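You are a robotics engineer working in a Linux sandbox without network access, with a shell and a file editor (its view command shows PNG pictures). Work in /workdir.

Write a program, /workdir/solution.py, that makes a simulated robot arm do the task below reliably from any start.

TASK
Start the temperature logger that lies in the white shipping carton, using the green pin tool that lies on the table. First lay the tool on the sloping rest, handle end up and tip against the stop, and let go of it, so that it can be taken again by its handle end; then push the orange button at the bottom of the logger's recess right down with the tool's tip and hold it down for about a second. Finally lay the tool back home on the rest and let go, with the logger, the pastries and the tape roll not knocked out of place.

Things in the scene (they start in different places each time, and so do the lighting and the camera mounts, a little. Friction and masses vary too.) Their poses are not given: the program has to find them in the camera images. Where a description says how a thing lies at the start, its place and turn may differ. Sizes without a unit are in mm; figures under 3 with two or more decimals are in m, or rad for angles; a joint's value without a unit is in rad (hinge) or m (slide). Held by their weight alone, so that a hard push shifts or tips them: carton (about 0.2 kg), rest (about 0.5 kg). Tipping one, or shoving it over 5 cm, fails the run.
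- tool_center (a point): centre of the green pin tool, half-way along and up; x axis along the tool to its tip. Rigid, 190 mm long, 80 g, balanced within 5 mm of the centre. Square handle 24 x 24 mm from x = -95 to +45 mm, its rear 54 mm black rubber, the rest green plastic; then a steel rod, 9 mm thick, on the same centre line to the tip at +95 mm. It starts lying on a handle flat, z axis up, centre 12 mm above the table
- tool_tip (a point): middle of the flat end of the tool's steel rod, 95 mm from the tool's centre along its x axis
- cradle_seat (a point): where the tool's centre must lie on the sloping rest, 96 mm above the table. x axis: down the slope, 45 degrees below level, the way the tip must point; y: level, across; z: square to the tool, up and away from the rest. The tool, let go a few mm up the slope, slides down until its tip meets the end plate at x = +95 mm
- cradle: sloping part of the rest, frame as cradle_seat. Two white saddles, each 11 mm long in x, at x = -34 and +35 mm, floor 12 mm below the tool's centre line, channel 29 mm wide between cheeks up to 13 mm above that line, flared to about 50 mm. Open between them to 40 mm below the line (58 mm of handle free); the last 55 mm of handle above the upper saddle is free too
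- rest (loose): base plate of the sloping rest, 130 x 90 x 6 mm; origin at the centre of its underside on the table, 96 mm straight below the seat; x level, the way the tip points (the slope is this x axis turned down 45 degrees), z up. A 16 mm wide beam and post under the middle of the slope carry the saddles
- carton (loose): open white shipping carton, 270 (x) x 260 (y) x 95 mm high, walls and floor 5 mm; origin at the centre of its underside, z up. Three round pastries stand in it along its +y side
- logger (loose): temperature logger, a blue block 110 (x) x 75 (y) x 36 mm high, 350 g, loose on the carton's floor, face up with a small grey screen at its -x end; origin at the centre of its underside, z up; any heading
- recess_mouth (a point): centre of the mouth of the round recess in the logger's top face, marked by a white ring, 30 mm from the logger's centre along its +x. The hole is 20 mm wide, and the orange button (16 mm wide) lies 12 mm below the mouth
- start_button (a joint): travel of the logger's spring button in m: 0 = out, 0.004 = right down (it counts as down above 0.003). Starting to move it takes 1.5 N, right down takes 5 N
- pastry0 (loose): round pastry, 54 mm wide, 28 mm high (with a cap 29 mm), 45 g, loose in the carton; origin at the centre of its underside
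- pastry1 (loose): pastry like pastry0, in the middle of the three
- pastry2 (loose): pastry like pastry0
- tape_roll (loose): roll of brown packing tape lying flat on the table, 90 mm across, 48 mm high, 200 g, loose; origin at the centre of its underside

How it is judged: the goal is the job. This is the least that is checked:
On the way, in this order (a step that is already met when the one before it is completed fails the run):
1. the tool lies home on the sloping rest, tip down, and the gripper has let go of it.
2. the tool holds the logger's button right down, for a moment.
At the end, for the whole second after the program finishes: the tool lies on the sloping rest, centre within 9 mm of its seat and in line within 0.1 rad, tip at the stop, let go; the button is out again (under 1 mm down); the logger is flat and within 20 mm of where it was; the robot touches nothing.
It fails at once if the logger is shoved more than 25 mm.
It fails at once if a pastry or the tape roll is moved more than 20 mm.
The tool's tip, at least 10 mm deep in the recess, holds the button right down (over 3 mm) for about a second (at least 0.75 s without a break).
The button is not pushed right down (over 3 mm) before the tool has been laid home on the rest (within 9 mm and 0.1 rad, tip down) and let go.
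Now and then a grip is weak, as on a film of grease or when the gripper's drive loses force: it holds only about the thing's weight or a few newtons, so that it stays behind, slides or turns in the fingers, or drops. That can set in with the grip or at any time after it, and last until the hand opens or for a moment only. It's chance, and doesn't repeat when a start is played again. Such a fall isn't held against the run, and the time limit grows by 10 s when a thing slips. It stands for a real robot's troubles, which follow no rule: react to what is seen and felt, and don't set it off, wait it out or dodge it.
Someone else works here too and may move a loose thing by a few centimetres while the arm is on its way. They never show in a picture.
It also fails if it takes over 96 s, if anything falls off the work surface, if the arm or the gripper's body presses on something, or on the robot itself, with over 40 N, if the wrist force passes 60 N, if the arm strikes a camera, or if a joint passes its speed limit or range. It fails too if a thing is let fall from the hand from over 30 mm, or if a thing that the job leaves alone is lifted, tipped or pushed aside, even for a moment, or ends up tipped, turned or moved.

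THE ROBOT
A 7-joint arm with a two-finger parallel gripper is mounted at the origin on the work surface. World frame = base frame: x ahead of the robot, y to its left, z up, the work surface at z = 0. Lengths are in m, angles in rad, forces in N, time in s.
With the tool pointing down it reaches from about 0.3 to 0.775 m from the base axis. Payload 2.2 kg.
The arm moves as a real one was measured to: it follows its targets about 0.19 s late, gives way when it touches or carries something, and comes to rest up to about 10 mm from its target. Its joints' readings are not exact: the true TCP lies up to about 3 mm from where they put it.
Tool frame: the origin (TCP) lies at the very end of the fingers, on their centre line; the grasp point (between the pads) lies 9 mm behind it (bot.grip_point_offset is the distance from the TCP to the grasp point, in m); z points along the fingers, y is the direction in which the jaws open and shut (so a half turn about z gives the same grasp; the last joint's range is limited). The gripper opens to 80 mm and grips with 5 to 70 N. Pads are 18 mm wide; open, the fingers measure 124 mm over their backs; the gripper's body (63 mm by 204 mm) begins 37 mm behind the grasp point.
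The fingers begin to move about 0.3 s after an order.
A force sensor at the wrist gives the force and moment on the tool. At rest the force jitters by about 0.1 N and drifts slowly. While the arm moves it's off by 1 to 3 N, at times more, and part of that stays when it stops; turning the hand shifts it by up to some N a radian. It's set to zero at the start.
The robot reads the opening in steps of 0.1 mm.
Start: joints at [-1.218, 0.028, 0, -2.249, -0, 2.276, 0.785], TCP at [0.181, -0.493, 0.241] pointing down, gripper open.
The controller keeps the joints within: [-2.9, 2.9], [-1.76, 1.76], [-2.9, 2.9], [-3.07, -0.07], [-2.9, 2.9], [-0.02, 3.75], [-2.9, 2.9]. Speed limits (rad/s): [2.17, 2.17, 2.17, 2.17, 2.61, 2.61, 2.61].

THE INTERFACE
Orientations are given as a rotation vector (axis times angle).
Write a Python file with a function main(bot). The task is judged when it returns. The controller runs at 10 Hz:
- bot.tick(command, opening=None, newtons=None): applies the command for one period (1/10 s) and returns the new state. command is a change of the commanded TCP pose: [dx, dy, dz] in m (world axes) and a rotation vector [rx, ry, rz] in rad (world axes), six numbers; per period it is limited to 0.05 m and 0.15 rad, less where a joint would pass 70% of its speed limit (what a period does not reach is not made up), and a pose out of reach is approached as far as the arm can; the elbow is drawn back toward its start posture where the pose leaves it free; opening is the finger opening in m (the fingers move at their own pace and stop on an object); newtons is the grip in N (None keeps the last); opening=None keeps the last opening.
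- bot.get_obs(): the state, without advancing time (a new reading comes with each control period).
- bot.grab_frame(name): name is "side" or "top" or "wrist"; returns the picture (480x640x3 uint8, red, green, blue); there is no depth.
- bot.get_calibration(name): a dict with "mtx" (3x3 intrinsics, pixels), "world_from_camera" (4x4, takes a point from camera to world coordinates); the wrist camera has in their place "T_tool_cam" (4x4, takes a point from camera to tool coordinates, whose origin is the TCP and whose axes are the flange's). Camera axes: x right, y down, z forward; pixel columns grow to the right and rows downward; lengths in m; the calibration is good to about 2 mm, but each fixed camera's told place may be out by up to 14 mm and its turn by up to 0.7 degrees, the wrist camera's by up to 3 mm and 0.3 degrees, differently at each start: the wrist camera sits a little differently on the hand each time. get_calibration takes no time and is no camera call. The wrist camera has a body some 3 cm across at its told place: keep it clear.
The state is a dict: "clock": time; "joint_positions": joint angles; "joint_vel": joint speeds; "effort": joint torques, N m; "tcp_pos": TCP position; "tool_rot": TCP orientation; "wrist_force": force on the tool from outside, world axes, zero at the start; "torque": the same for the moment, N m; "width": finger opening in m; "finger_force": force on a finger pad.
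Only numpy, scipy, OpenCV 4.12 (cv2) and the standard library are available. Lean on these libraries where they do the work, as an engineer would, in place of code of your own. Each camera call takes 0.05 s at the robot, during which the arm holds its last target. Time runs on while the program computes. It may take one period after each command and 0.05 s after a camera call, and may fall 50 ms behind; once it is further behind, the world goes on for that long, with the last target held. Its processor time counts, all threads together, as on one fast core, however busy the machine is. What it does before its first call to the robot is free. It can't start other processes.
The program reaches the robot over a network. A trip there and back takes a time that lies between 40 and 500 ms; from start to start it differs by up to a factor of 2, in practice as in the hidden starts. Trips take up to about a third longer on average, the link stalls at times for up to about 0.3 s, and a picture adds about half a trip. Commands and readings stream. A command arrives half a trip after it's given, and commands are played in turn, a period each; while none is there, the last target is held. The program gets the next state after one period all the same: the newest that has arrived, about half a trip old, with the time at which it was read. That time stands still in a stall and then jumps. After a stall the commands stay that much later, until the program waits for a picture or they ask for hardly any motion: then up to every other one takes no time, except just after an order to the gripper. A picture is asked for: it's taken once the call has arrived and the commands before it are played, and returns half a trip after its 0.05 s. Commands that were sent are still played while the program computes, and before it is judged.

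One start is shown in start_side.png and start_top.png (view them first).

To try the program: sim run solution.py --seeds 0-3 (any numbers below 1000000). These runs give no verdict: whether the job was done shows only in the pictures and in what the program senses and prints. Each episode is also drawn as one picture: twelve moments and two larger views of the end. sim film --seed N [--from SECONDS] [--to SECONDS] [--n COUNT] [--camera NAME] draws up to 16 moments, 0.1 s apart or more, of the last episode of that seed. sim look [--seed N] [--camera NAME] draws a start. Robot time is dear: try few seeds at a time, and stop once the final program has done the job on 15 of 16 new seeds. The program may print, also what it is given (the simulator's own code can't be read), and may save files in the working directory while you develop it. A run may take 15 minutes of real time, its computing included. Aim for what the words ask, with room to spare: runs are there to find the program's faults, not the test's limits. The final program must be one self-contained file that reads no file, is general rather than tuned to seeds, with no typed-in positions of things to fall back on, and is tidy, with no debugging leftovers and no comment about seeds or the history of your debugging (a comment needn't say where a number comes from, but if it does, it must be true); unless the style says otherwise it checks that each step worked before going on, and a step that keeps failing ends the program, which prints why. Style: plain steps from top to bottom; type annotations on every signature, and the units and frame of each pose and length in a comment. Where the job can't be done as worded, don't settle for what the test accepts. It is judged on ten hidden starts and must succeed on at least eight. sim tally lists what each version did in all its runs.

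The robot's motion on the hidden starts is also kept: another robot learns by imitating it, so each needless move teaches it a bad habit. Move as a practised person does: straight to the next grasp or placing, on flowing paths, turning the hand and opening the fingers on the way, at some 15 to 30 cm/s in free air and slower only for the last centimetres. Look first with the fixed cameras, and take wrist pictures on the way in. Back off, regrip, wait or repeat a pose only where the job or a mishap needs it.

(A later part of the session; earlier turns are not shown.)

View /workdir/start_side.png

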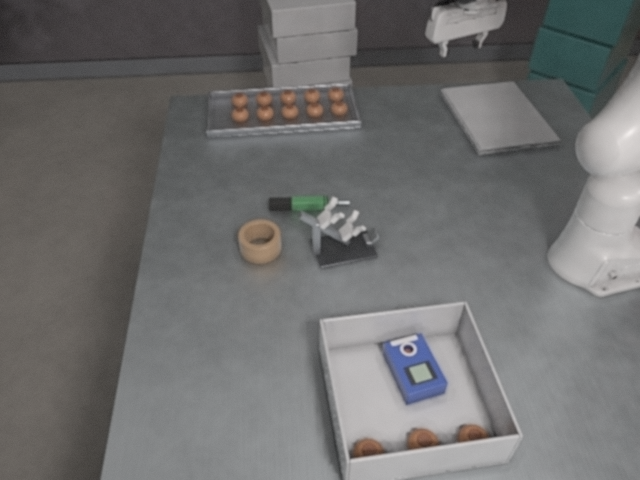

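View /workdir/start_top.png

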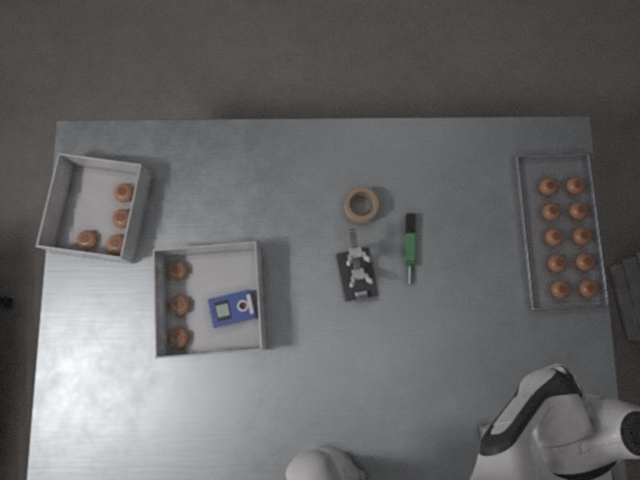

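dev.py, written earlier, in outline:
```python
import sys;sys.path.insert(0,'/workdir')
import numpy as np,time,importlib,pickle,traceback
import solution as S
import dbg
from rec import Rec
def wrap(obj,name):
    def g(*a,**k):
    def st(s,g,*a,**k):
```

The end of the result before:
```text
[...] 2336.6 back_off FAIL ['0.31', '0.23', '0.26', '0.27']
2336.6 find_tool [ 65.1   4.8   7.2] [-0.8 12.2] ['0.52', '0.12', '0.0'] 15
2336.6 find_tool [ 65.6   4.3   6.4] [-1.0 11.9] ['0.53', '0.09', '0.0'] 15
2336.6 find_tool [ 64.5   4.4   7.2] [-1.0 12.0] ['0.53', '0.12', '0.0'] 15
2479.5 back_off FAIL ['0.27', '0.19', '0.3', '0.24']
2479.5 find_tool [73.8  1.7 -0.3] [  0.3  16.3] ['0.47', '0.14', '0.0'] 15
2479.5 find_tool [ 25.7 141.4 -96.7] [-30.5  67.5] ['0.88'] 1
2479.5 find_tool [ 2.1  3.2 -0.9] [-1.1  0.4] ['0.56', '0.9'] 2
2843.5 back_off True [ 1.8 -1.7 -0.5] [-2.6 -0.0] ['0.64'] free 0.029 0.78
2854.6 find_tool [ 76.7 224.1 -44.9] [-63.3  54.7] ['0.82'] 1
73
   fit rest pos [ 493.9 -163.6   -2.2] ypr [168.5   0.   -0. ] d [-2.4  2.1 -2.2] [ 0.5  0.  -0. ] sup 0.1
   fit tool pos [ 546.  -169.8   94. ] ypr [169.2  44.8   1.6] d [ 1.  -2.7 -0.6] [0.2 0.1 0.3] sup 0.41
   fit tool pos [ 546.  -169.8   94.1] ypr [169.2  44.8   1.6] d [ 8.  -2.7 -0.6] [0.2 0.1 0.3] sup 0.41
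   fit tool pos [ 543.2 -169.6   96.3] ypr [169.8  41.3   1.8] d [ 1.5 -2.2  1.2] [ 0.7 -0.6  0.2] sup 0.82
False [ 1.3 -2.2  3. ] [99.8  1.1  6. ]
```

```bash
cd /workdir && python - <<'E'
import pickle,glob,cv2,numpy as np
d=pickle.load(open(glob.glob('data/r*8959.9.pkl')[0],'rb'))
ims=[[p for p in d['pics'] if p[4]>i][0][1][...,::-1] for i,n in d['extra'][0] if n=='back_off']
cv2.imwrite('pics/a.png',np.hstack(ims))
E
sim run solution.py --seeds 420-423
```

View /workdir/pics/a.png

```text
seed 420: ran (41.79 s, 1.27 s of it while the program computed)
  peaks (forces smoothed over 0.04 s; joint_speed as a share of its limit): {'wrist_N': 9.71, 'joint_speed': 0.58}
  printed:
    mishap at 7.6 s: the tool slipped out of the fingers
    done at 40.4 s: the logger is started and the tool lies home on the rest
seed 421: ran (35.16 s, 0.82 s of it while the program computed)
  peaks (forces smoothed over 0.04 s; joint_speed as a share of its limit): {'wrist_N': 8.35, 'joint_speed': 0.52}; upsets: ['pin_tool was moved 26 mm at 2.7 s']
  printed:
    done at 33.7 s: the logger is started and the tool lies home on the rest
seed 422: ran (36.73 s, 0.93 s of it while the program computed)
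  peaks (forces smoothed over 0.04 s; joint_speed as a share of its limit): {'wrist_N': 9.66, 'joint_speed': 0.69}; upsets: ['pin_tool was moved 25 mm at 2.4 s']
  printed:
    done at 35.3 s: the logger is started and the tool lies home on the rest
seed 423: ran (36.95 s, 0.94 s of it while the program computed)
  peaks (forces smoothed over 0.04 s; joint_speed as a share of its limit): {'wrist_N': 8.37, 'joint_speed': 0.69}; upsets: ['pin_tool was moved 33 mm at 2.1 s']
  printed:
    done at 35.5 s: the logger is started and the tool lies home on the rest
seed 420 drawn, picture: /workdir/pics/film_80_420.png
seed 421 drawn, picture: /workdir/pics/film_80_421.png
seed 422 drawn, picture: /workdir/pics/film_80_422.png
seed 423 drawn, picture: /workdir/pics/film_80_423.png
4 run
```

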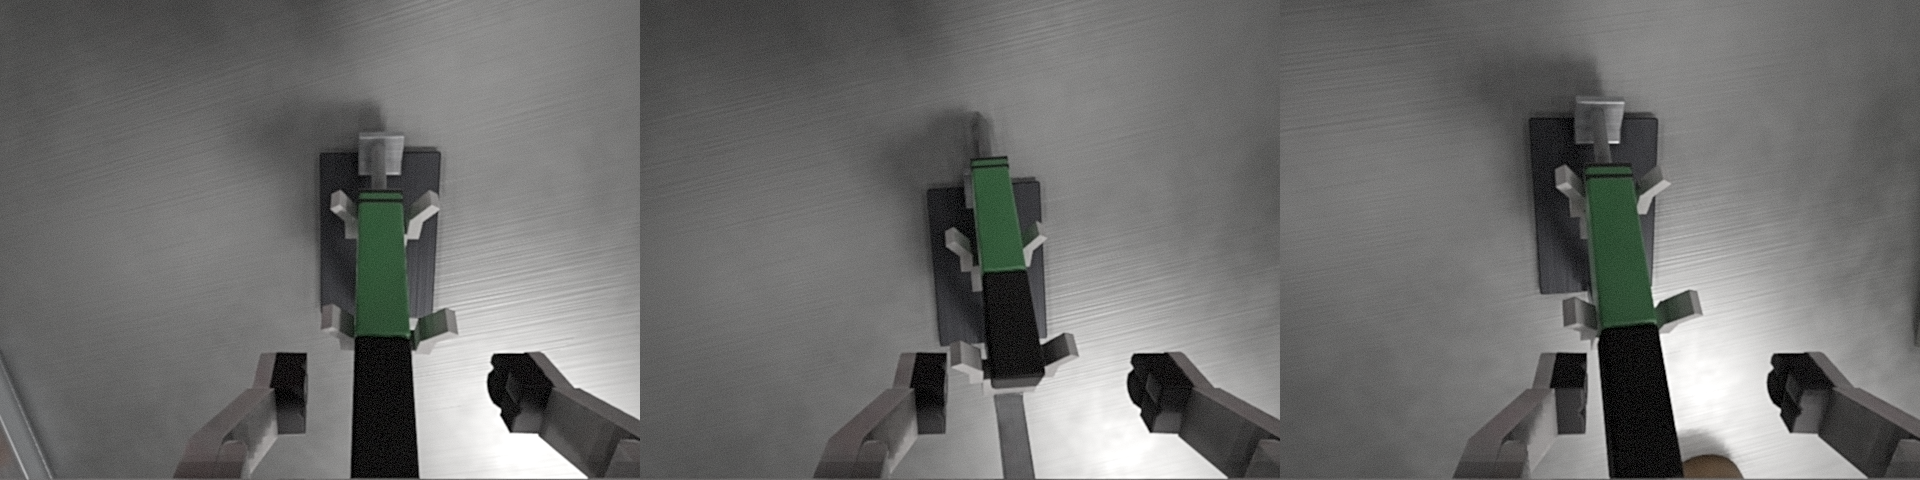

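```bash
cd /workdir && sim run solution.py --seeds 424-427 | grep -v drawn
```

```text
seed 424: ran (41.28 s, 1.7 s of it while the program computed)
  peaks (forces smoothed over 0.04 s; joint_speed as a share of its limit): {'wrist_N': 9.47, 'joint_speed': 0.7}
  printed:
    the tool caught on the rest
    done at 39.9 s: the logger is started and the tool lies home on the rest
seed 425: ran (71.43 s, 17.0 s of it while the program computed)
  peaks (forces smoothed over 0.04 s; joint_speed as a share of its limit): {'wrist_N': 7.62, 'joint_speed': 0.71}
  printed:
    the tool caught on the rest
    mishap at 35.2 s: the tool cannot be made out
    there is no room for a proper grip: moving the tool clear
    seen from close by, the tool needs another approach
    there is no room for a proper grip: moving the tool clear
    seen from close by, the tool needs another approach
    there is no room for a proper grip: moving the tool clear
    seen from close by, the tool needs another approach
    there is no room for a proper grip: moving the tool clear
    seen from close by, the tool needs another approach
    mishap at 48.8 s: no grip suits the tool
    there is no room for a proper grip: moving the tool clear
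    seen from close by, the tool needs another approach
    there is no room for a proper grip: moving the tool clear
    seen from close by, the tool needs another approach
    there is no room for a proper grip: moving the tool clear
    seen from close by, the tool needs another approach
    there is no room for a proper grip: moving the tool clear
    seen from close by, the tool needs another approach
    mishap at 60.2 s: no grip suits the tool
    there is no room for a proper grip: moving the tool clear
    seen from close by, the tool needs another approach
    there is no room for a proper grip: moving the tool clear
    seen from close by, the tool needs another approach
    there is no room for a proper grip: moving the tool clear
    seen from close by, the tool needs another approach
    there is no room for a proper grip: moving the tool clear
    seen from close by, the tool needs another approach
    mishap at 69.2 s: no grip suits the tool
    giving up after 3 tries: no grip suits the tool
seed 426: ran (34.91 s, 1.2 s of it while the program computed)
  peaks (forces smoothed over 0.04 s; joint_speed as a share of its limit): {'wrist_N': 8.5, 'joint_speed': 0.54}; upsets: ['pin_tool was moved 30 mm at 2.2 s']
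  printed:
    done at 33.3 s: the logger is started and the tool lies home on the rest
seed 427: ran (33.8 s, 0.87 s of it while the program computed)
  peaks (forces smoothed over 0.04 s; joint_speed as a share of its limit): {'wrist_N': 8.05, 'joint_speed': 0.57}; upsets: ['pin_tool was moved 23 mm at 2.7 s']
  printed:
    done at 32.4 s: the logger is started and the tool lies home on the rest
4 run
```

```bash
cd /workdir && sim film --seed 425 --from 27.5 --to 35.5 --n 16 --camera wrist; ls pics/film_*_425.png; cp pics/film_*_425.png pics/a.png
```

View /workdir/pics/a.png

View /workdir/pics/part_9_425.png

```text
picture: /workdir/pics/part_9_425.png
pics/film_84_425.png
```

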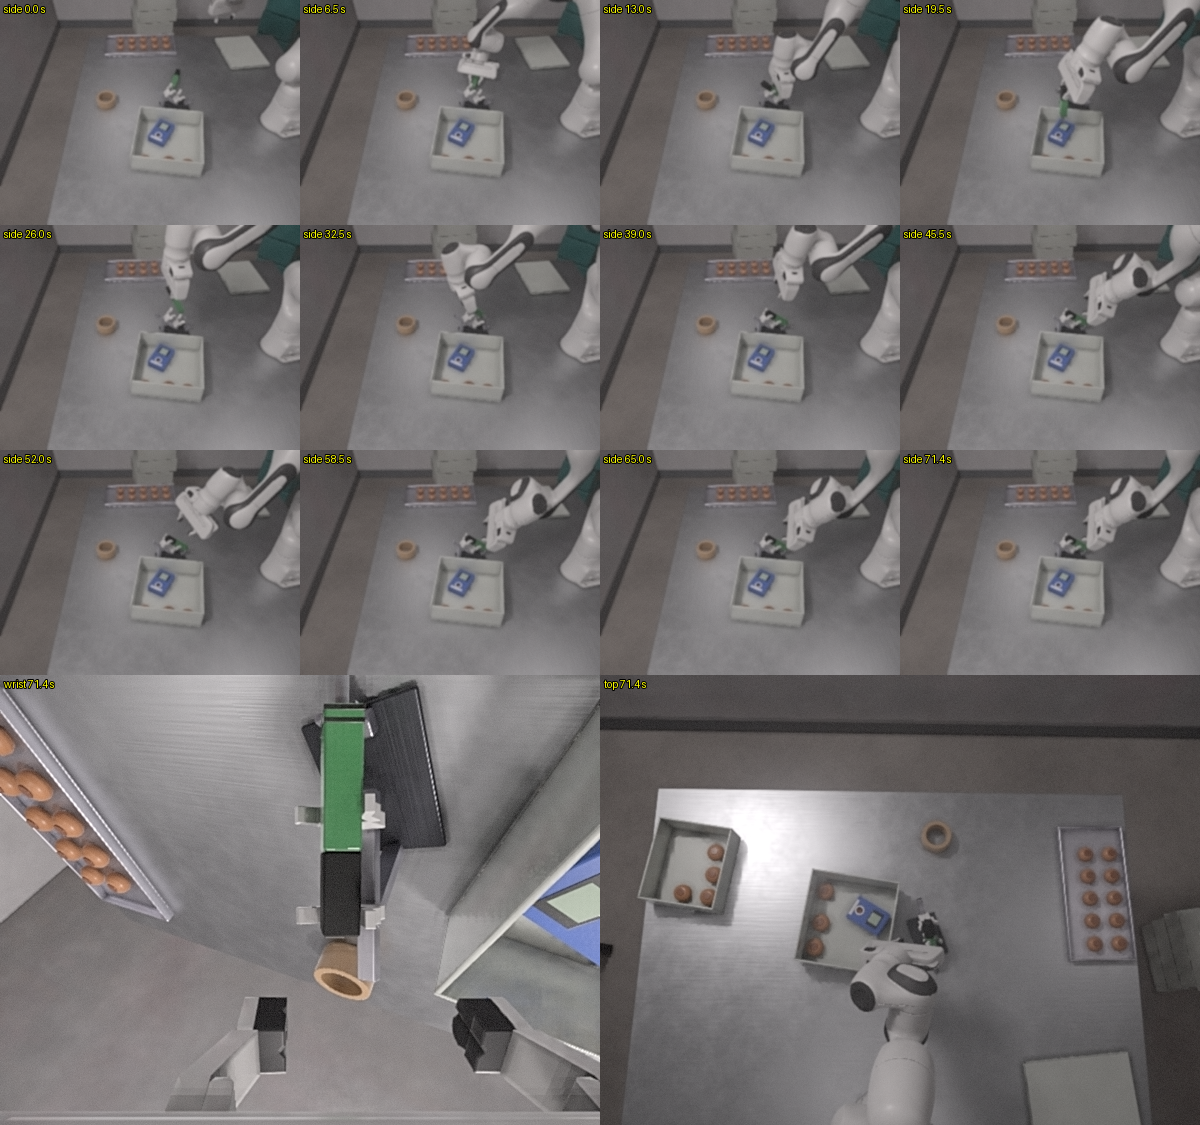

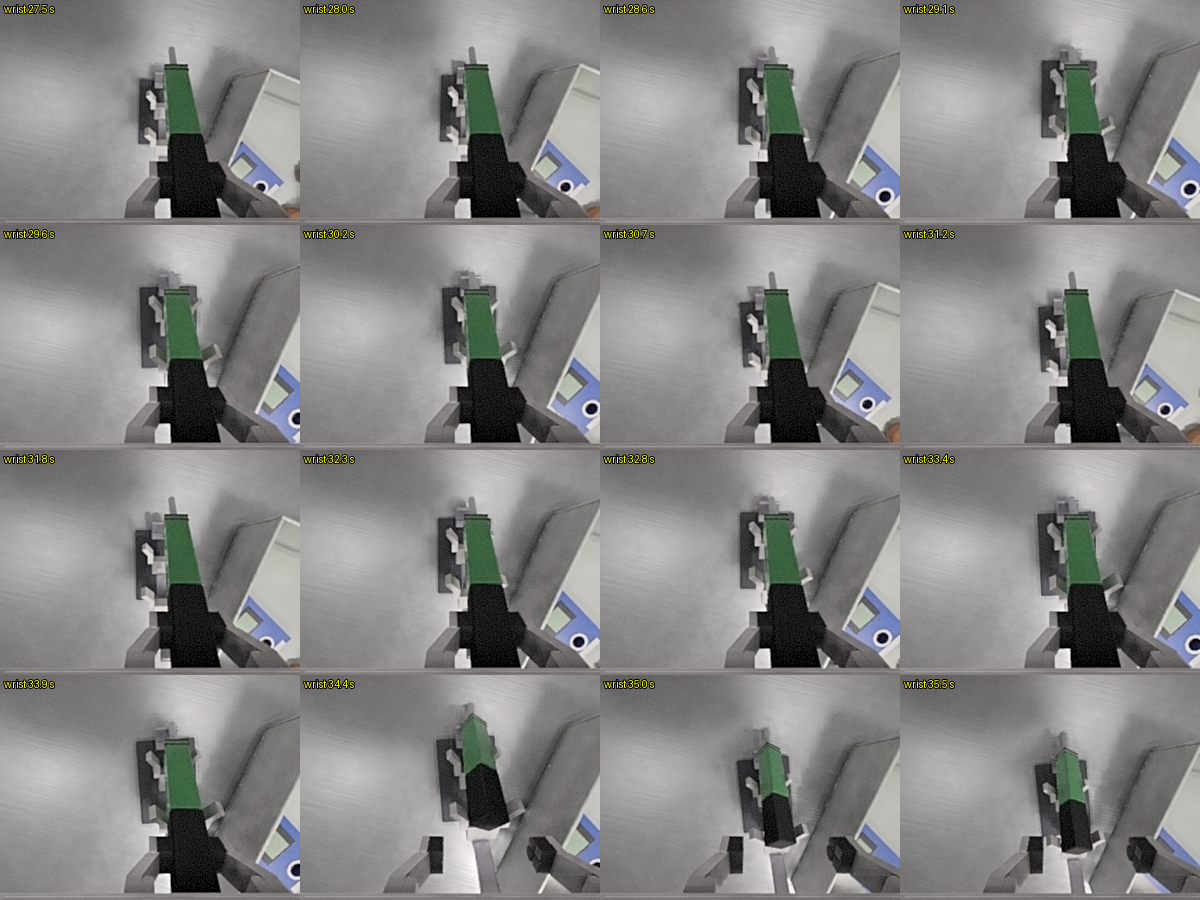

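```bash
cd /workdir && cp solution.py v7.py; cat > dev2.py <<'E'
import sys;sys.path.insert(0,'/workdir')
import dev,solution as S
def stop(*a):raise SystemError('stop')
S.lift_clear=stop
main=dev.main
E
sim run dev2.py --seeds 424,425 > o.txt; grep -v -e 'fit ring' o.txt | cut -c1-150 | grep -v -E 'sup 0\.[0-3]'; cat an5.py
```

```text
seed 424: ran (36.49 s, 1.9 s of it while the program computed)
  peaks (forces smoothed over 0.04 s; joint_speed as a share of its limit): {'wrist_N': 8.88, 'joint_speed': 0.7}
  printed:
    0.0 pick_up
    0.0 approach
       fit tool pos [ 412.7 -430.2    9.2] ypr [152.9  -0.    0. ] d [ 0.2 -0.1 -2.8] [-0.2 -0.   0. ] sup 0.56
       fit tool pos [ 413.4 -431.6   12.9] ypr [152.6   4.4   2.7] d [-0.3  0.9 -2.1] [-0.5  4.4  2.7] sup 0.6
       fit tool pos [ 414.6 -432.2   17.6] ypr [152.2   8.5  -0.5] d [ 12.6  -0.4 -22.8] [-0.7 -8.7 -0.3] sup 0.57
       fit tool pos [ 413.  -430.2   13.2] ypr [-24.2  31.2   2.5] d [  1.5   1.5 -30.8] [ 2.6 14.1  1.6] sup 0.4
       fit tool pos [ 413.3 -431.7   12.9] ypr [152.6   4.3   2.9] d [ -2.5  -0.3 -30.8] [-0.2 21.5  2.9] sup 0.59
       fit tool pos [ 419.2 -436.6   38.9] ypr [150.5  21.7  -2.2] d [ 29.8   0.  -23.7] [ -1.8 -18.4  -0.9] sup 0.51
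      7.7 close_on err [ 1.7 -3.  -3.9] [0.7 0.2 0.4] F [-0.6 -0.3  0. ] w 0.023595 ff 50.3 q [-0.73  0.89 -0.03 -1.5  -0.17  1.84 -2.51]
    7.7 carry_to_rest
    10.4 lay_on_rest
       fit tool pos [385.5 -97.2 170.4] ypr [-170.8   39.5   -0.1] d [-1.6  3.1  1.2] [ 0.1 -4.3  0.1] sup 0.8
       held [17.6 -3.1 -0.2] 56.7 tip [64.8 -3.2 42.3]
       fit rest pos [ 409.9 -106.6   -0.9] ypr [-173.4   -0.2    0.2] d [-7.4 -2.2 -0.9] [-3.4 -0.2  0.2] sup 0.83
    10.9 lower_into_saddles
       seat offset [-8.5  0.1  3.8]
      15.2 open err [-1.2 -1.3 -1.7] [ 0.2 -0.  -0.2] F [ 0.  -0.3  0.2] w 0.037895000000000005 ff 0.0 q [ 1.93 -0.16 -2.3  -2.78 -0.36  3.06 -2.51]
    15.2 back_off
       fit rest pos [ 412.6 -108.7    0.6] ypr [-173.3   -0.3    1.1] d [-2.6 -1.3  0.6] [ 0.1 -0.3  1.1] sup 0.66
       fit tool pos [ 411.8 -106.5   95.8] ypr [-172.1   44.6    1.9] d [ 1.2 -0.5  0.2] [ 0.1 -0.   0.3] sup 0.87
    16.9 take_by_handle_end
      19.1 close_on err [1.  0.3 0.8] [ 0.  -0.3  0.1] F [-1.2  0.1  1.1] w 0.023452 ff 49.9 q [ 1.8  -0.5  -1.97 -2.27 -0.64  2.08 -2.19]
       fit tool pos [ 402.4 -109.5  122.2] ypr [-174.4   45.8    0.5] d [ 0.1  1.8 -0.4] [-0.6 -0.   0. ] sup 0.82
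       held [-61.1  -2.4  -3.8] 29.8 tip [ 80.8  -0.9 133.7]
    20.0 carry_to_logger
       fit tool pos [685.6  29.  214. ] ypr [-159.4   88.3   17.1] d [ 1.1  0.1 -0.2] [-0.   0.9  0.1] sup 0.83
       held [-62.2  -2.5  -4.6] 28.9 tip [ 79.9  -0.9 135.4]
    23.7 press_button
       fit tool pos [708.8  16.7 151.3] ypr [  66.4   89.5 -114.9] d [-0.  0.  0.] [ 0.  -0.   0.1] sup 0.8
       held [-62.2  -2.5  -4.6] 28.9 tip [ 80.   -0.9 135.4]
    27.3 carry_to_rest
    30.3 lay_on_rest
       fit tool pos [ 383.2 -106.4  176.9] ypr [-173.2   43.1    0.8] d [-1.3  0.1  0.3] [ 0.1 -0.7 -0.1] sup 0.87
       held [-60.9  -2.5  -4.1] 29.6 tip [ 80.6  -1.1 133.6]
       fit rest pos [ 412.  -110.     0.9] ypr [-173.1   -0.2    0.8] d [ 0.3 -2.7  0.9] [ 0.3 -0.2  0.8] sup 0.77
    30.6 lower_into_saddles
       seat offset [-8.5  1.6  4.2]
      33.6 open err [-2.5  1.2 -1.6] [ 0.2  0.  -0.3] F [-0.5 -0.2 -0.1] w 0.038467 ff 0.0 q [-0.12  0.19 -0.06 -2.28 -0.12  2.22 -2.58]
    33.6 back_off
       fit rest pos [ 411.5 -109.2   -0.2] ypr [-172.8   -0.4    0.9] d [ 0.5  0.3 -0.2] [ 0.3 -0.4  0.9] sup 0.71
       fit rest pos [ 412.3 -110.5    0.1] ypr [-175.    -0.2    0.3] d [ 8.6 -9.6  0.1] [10.  -0.2  0.3] sup 0.46
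       fit tool pos [ 411.2 -109.2   94.7] ypr [-173.1   44.6    0.4] d [ 1.5  1.4 -0.1] [-0.8 -0.   0. ] sup 0.9
    done at 34.9 s: the logger is started and the tool lies home on the rest
    /workdir/data/r1799223139.8.pkl
seed 425: ran (37.82 s, 1.12 s of it while the program computed)
  peaks (forces smoothed over 0.04 s; joint_speed as a share of its limit): {'wrist_N': 8.58, 'joint_speed': 0.7}
  printed:
    0.0 pick_up
    0.0 approach
       fit tool pos [ 441.2 -280.6    8.4] ypr [72.1  0.1  0.1] d [ 0.8 -0.2 -3.6] [-0.2  0.1  0.1] sup 0.86
      6.2 close_on err [-1.1 -0.8 -0.5] [0.2 0.3 0.6] F [ 0.3 -0.   0.4] w 0.023738000000000002 ff 49.7 q [-1.    0.67  0.3  -2.06  0.59  2.33 -1.7 ]
    6.2 carry_to_rest
    9.0 lay_on_rest
       fit tool pos [431.  -95.6 170.7] ypr [-170.7   43.     0.1] d [-0.2  0.7  2.7] [ 0.  -0.7  0.1] sup 0.84
       held [14.7 -0.7 -4.3] 52.8 tip [66.6 -0.8 45.2]
       fit rest pos [ 459.7 -111.7   -0.9] ypr [-169.2   -0.3    0.3] d [-3.1 -1.7 -0.9] [ 0.8 -0.3  0.3] sup 0.8
    9.5 lower_into_saddles
       seat offset [-8.7 -1.8  4.3]
      13.5 open err [-0.4 -0.  -1.5] [-0.1  0.   0.2] F [-0.4  0.  -0. ] w 0.03289 ff 0.0 q [-0.51  0.21  0.25 -2.58  0.01  2.9  -2.82]
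    13.5 back_off
       fit rest pos [ 463.4 -114.7   -0.6] ypr [-168.3   -0.3    0.9] d [-3.4 -0.  -0.6] [ 1.  -0.3  0.9] sup 0.78
       fit tool pos [ 462.4 -112.6   93.8] ypr [-168.7   44.8    0.1] d [ 1.8 -0.8 -0.4] [-0.9  0.1 -0.2] sup 0.81
    15.2 take_by_handle_end
      17.2 close_on err [-1.5  1.8  1.3] [ 0.7 -0.6 -0.1] F [-0.1  0.6  0.9] w 0.023452 ff 49.7 q [-0.26  0.33  0.09 -2.11 -0.17  2.17 -2.61]
       fit tool pos [ 451.1 -118.   117.3] ypr [-170.    45.4    0.3] d [-0.7 -0.9  0.3] [-1.   0.2  0. ] sup 0.85
       held [-61.6  -0.2  -6.6] 29.1 tip [ 82.    2.5 133.6]
    18.1 carry_to_logger
       fit tool pos [541.6 110.9 221. ] ypr [104.   87.6 -86.6] d [ 1.  -0.1 -0.4] [-0.   0.3  0.1] sup 0.78
       held [-62.6  -0.1  -6.6] 28.8 tip [ 81.7   2.7 134.9]
    21.9 press_button
       fit tool pos [552.7  91.5 150.3] ypr [119.5  89.1 -69.8] d [-0.9  0.2  0.7] [-0.1 -0.1 -0. ] sup 0.83
       held [-61.7  -0.3  -7.1] 28.9 tip [ 82.    2.6 133.7]
    25.4 carry_to_rest
    28.2 lay_on_rest
       fit tool pos [ 439.5 -117.   173.1] ypr [-167.3   43.     0.7] d [ 0.  -0.  -0.4] [ 0.1 -0.4 -0. ] sup 0.86
       held [-61.7  -0.2  -6.4] 29.3 tip [ 82.1   2.4 133.6]
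       fit rest pos [ 464.4 -117.9    0.4] ypr [-169.    -0.1    0.8] d [-1.1 -0.5  0.4] [-0.7 -0.1  0.8] sup 0.84
    28.6 lower_into_saddles
       seat offset [-10.7   1.6  10.9]
    the tool caught on the rest
       fit tool pos [ 443.8 -117.7  169.4] ypr [-168.6   45.3    1.6] d [ 0.1 -0.  -0.1] [-0.  -0.1 -0. ] sup 0.85
       held [-61.9  -0.2  -6.2] 29.3 tip [ 82.2   2.5 133.7]
       fit rest pos [ 469.5 -117.4    0.3] ypr [-167.    -0.1    0.8] d [-2.  -3.   0.3] [-2.  -0.1  0.8] sup 0.84
    32.0 lower_into_saddles
       seat offset [-7.1  1.1  2.6]
      35.1 open err [-1.5  0.5  1.3] [-0.1 -0.1 -0.3] F [-0.2 -0.1  0.5] w 0.032747 ff 0.0 q [-0.11  0.34 -0.04 -2.08 -0.14  2.16 -2.66]
    35.1 back_off
       fit rest pos [ 469.1 -117.    -0.7] ypr [-167.    -0.3    0.9] d [ 0.4  0.6 -0.7] [-0.1 -0.3  0.9] sup 0.77
       fit tool pos [ 468.5 -117.    93.8] ypr [-167.2   44.8    0.5] d [ 1.8  1.4 -0.3] [-0.8  0.  -0.1] sup 0.89
    done at 36.4 s: the logger is started and the tool lies home on the rest
    /workdir/data/r1799223141.5.pkl
seed 424 drawn, picture: /workdir/pics/film_86_424.png
seed 425 drawn, picture: /workdir/pics/film_86_425.png
2 run
import pickle,glob,sys,numpy as np,solution as S,cv2
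W=[]
for f in sorted(glob.glob('data/r*.pkl'))[int(sys.argv[1]):]:
    d=pickle.load(open(f,'rb'));ev=d['extra'][0];G=d['extra'][1];L=d['log']
    for k,(i,n) in enumerate(ev):
        if n!='measure_grip':continue
        last=[m for a,m in ev[:k] if m in('lay_on_rest','take_by_handle_end','carry_to_logger','press_button')][-1]
        if last!='lay_on_rest':continue
        e=min([a for a,m in ev[k+1:] if m in('open','look','recover')]+[len(L)])
        if e-i<10:continue
        j0=i+np.argmin([G[j][0][2,3] for j in range(i,e)]);g=G[j0][0];yaw=S.heading(g);ahead=abs(yaw)>1.5;yaw=yaw if ahead else yaw+np.pi;R=(S.pose(yaw=yaw)@S.SEAT)[:3,:3]
        end=g[2,3]>.12
        pts=g[:3,3]+np.outer([.103,.034] if end else [.025,-.044],R[:,0]);loc=S.apply(S.inv(g),pts)
        rows=[]
        for j in range(i,e):
            o=L[j][3];H=S.hand_pose(o['joint_positions']);p=(S.apply(H,loc)-pts)@R*1e3;pg=(S.apply(G[j][0],loc)-pts)@R*1e3
            rows.append((p[:,2].mean(),p[0,1],p[1,1],pg[:,1].mean(),G[j][1][:3]@R[:,1]*1e3,o['wrist_force']@R[:,2],pg[:,2].mean()))
        r=np.array(rows);print(f[12:-4],'end' if end else 'mid',ahead)
        for nm,c in zip(['gapG','gap','y0','y1','goal','trim','Fz'],[6,0,1,2,3,4,5]):print(f'{nm:5}',' '.join(f'{x:5.1f}' for x in r[:34,c]))
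```

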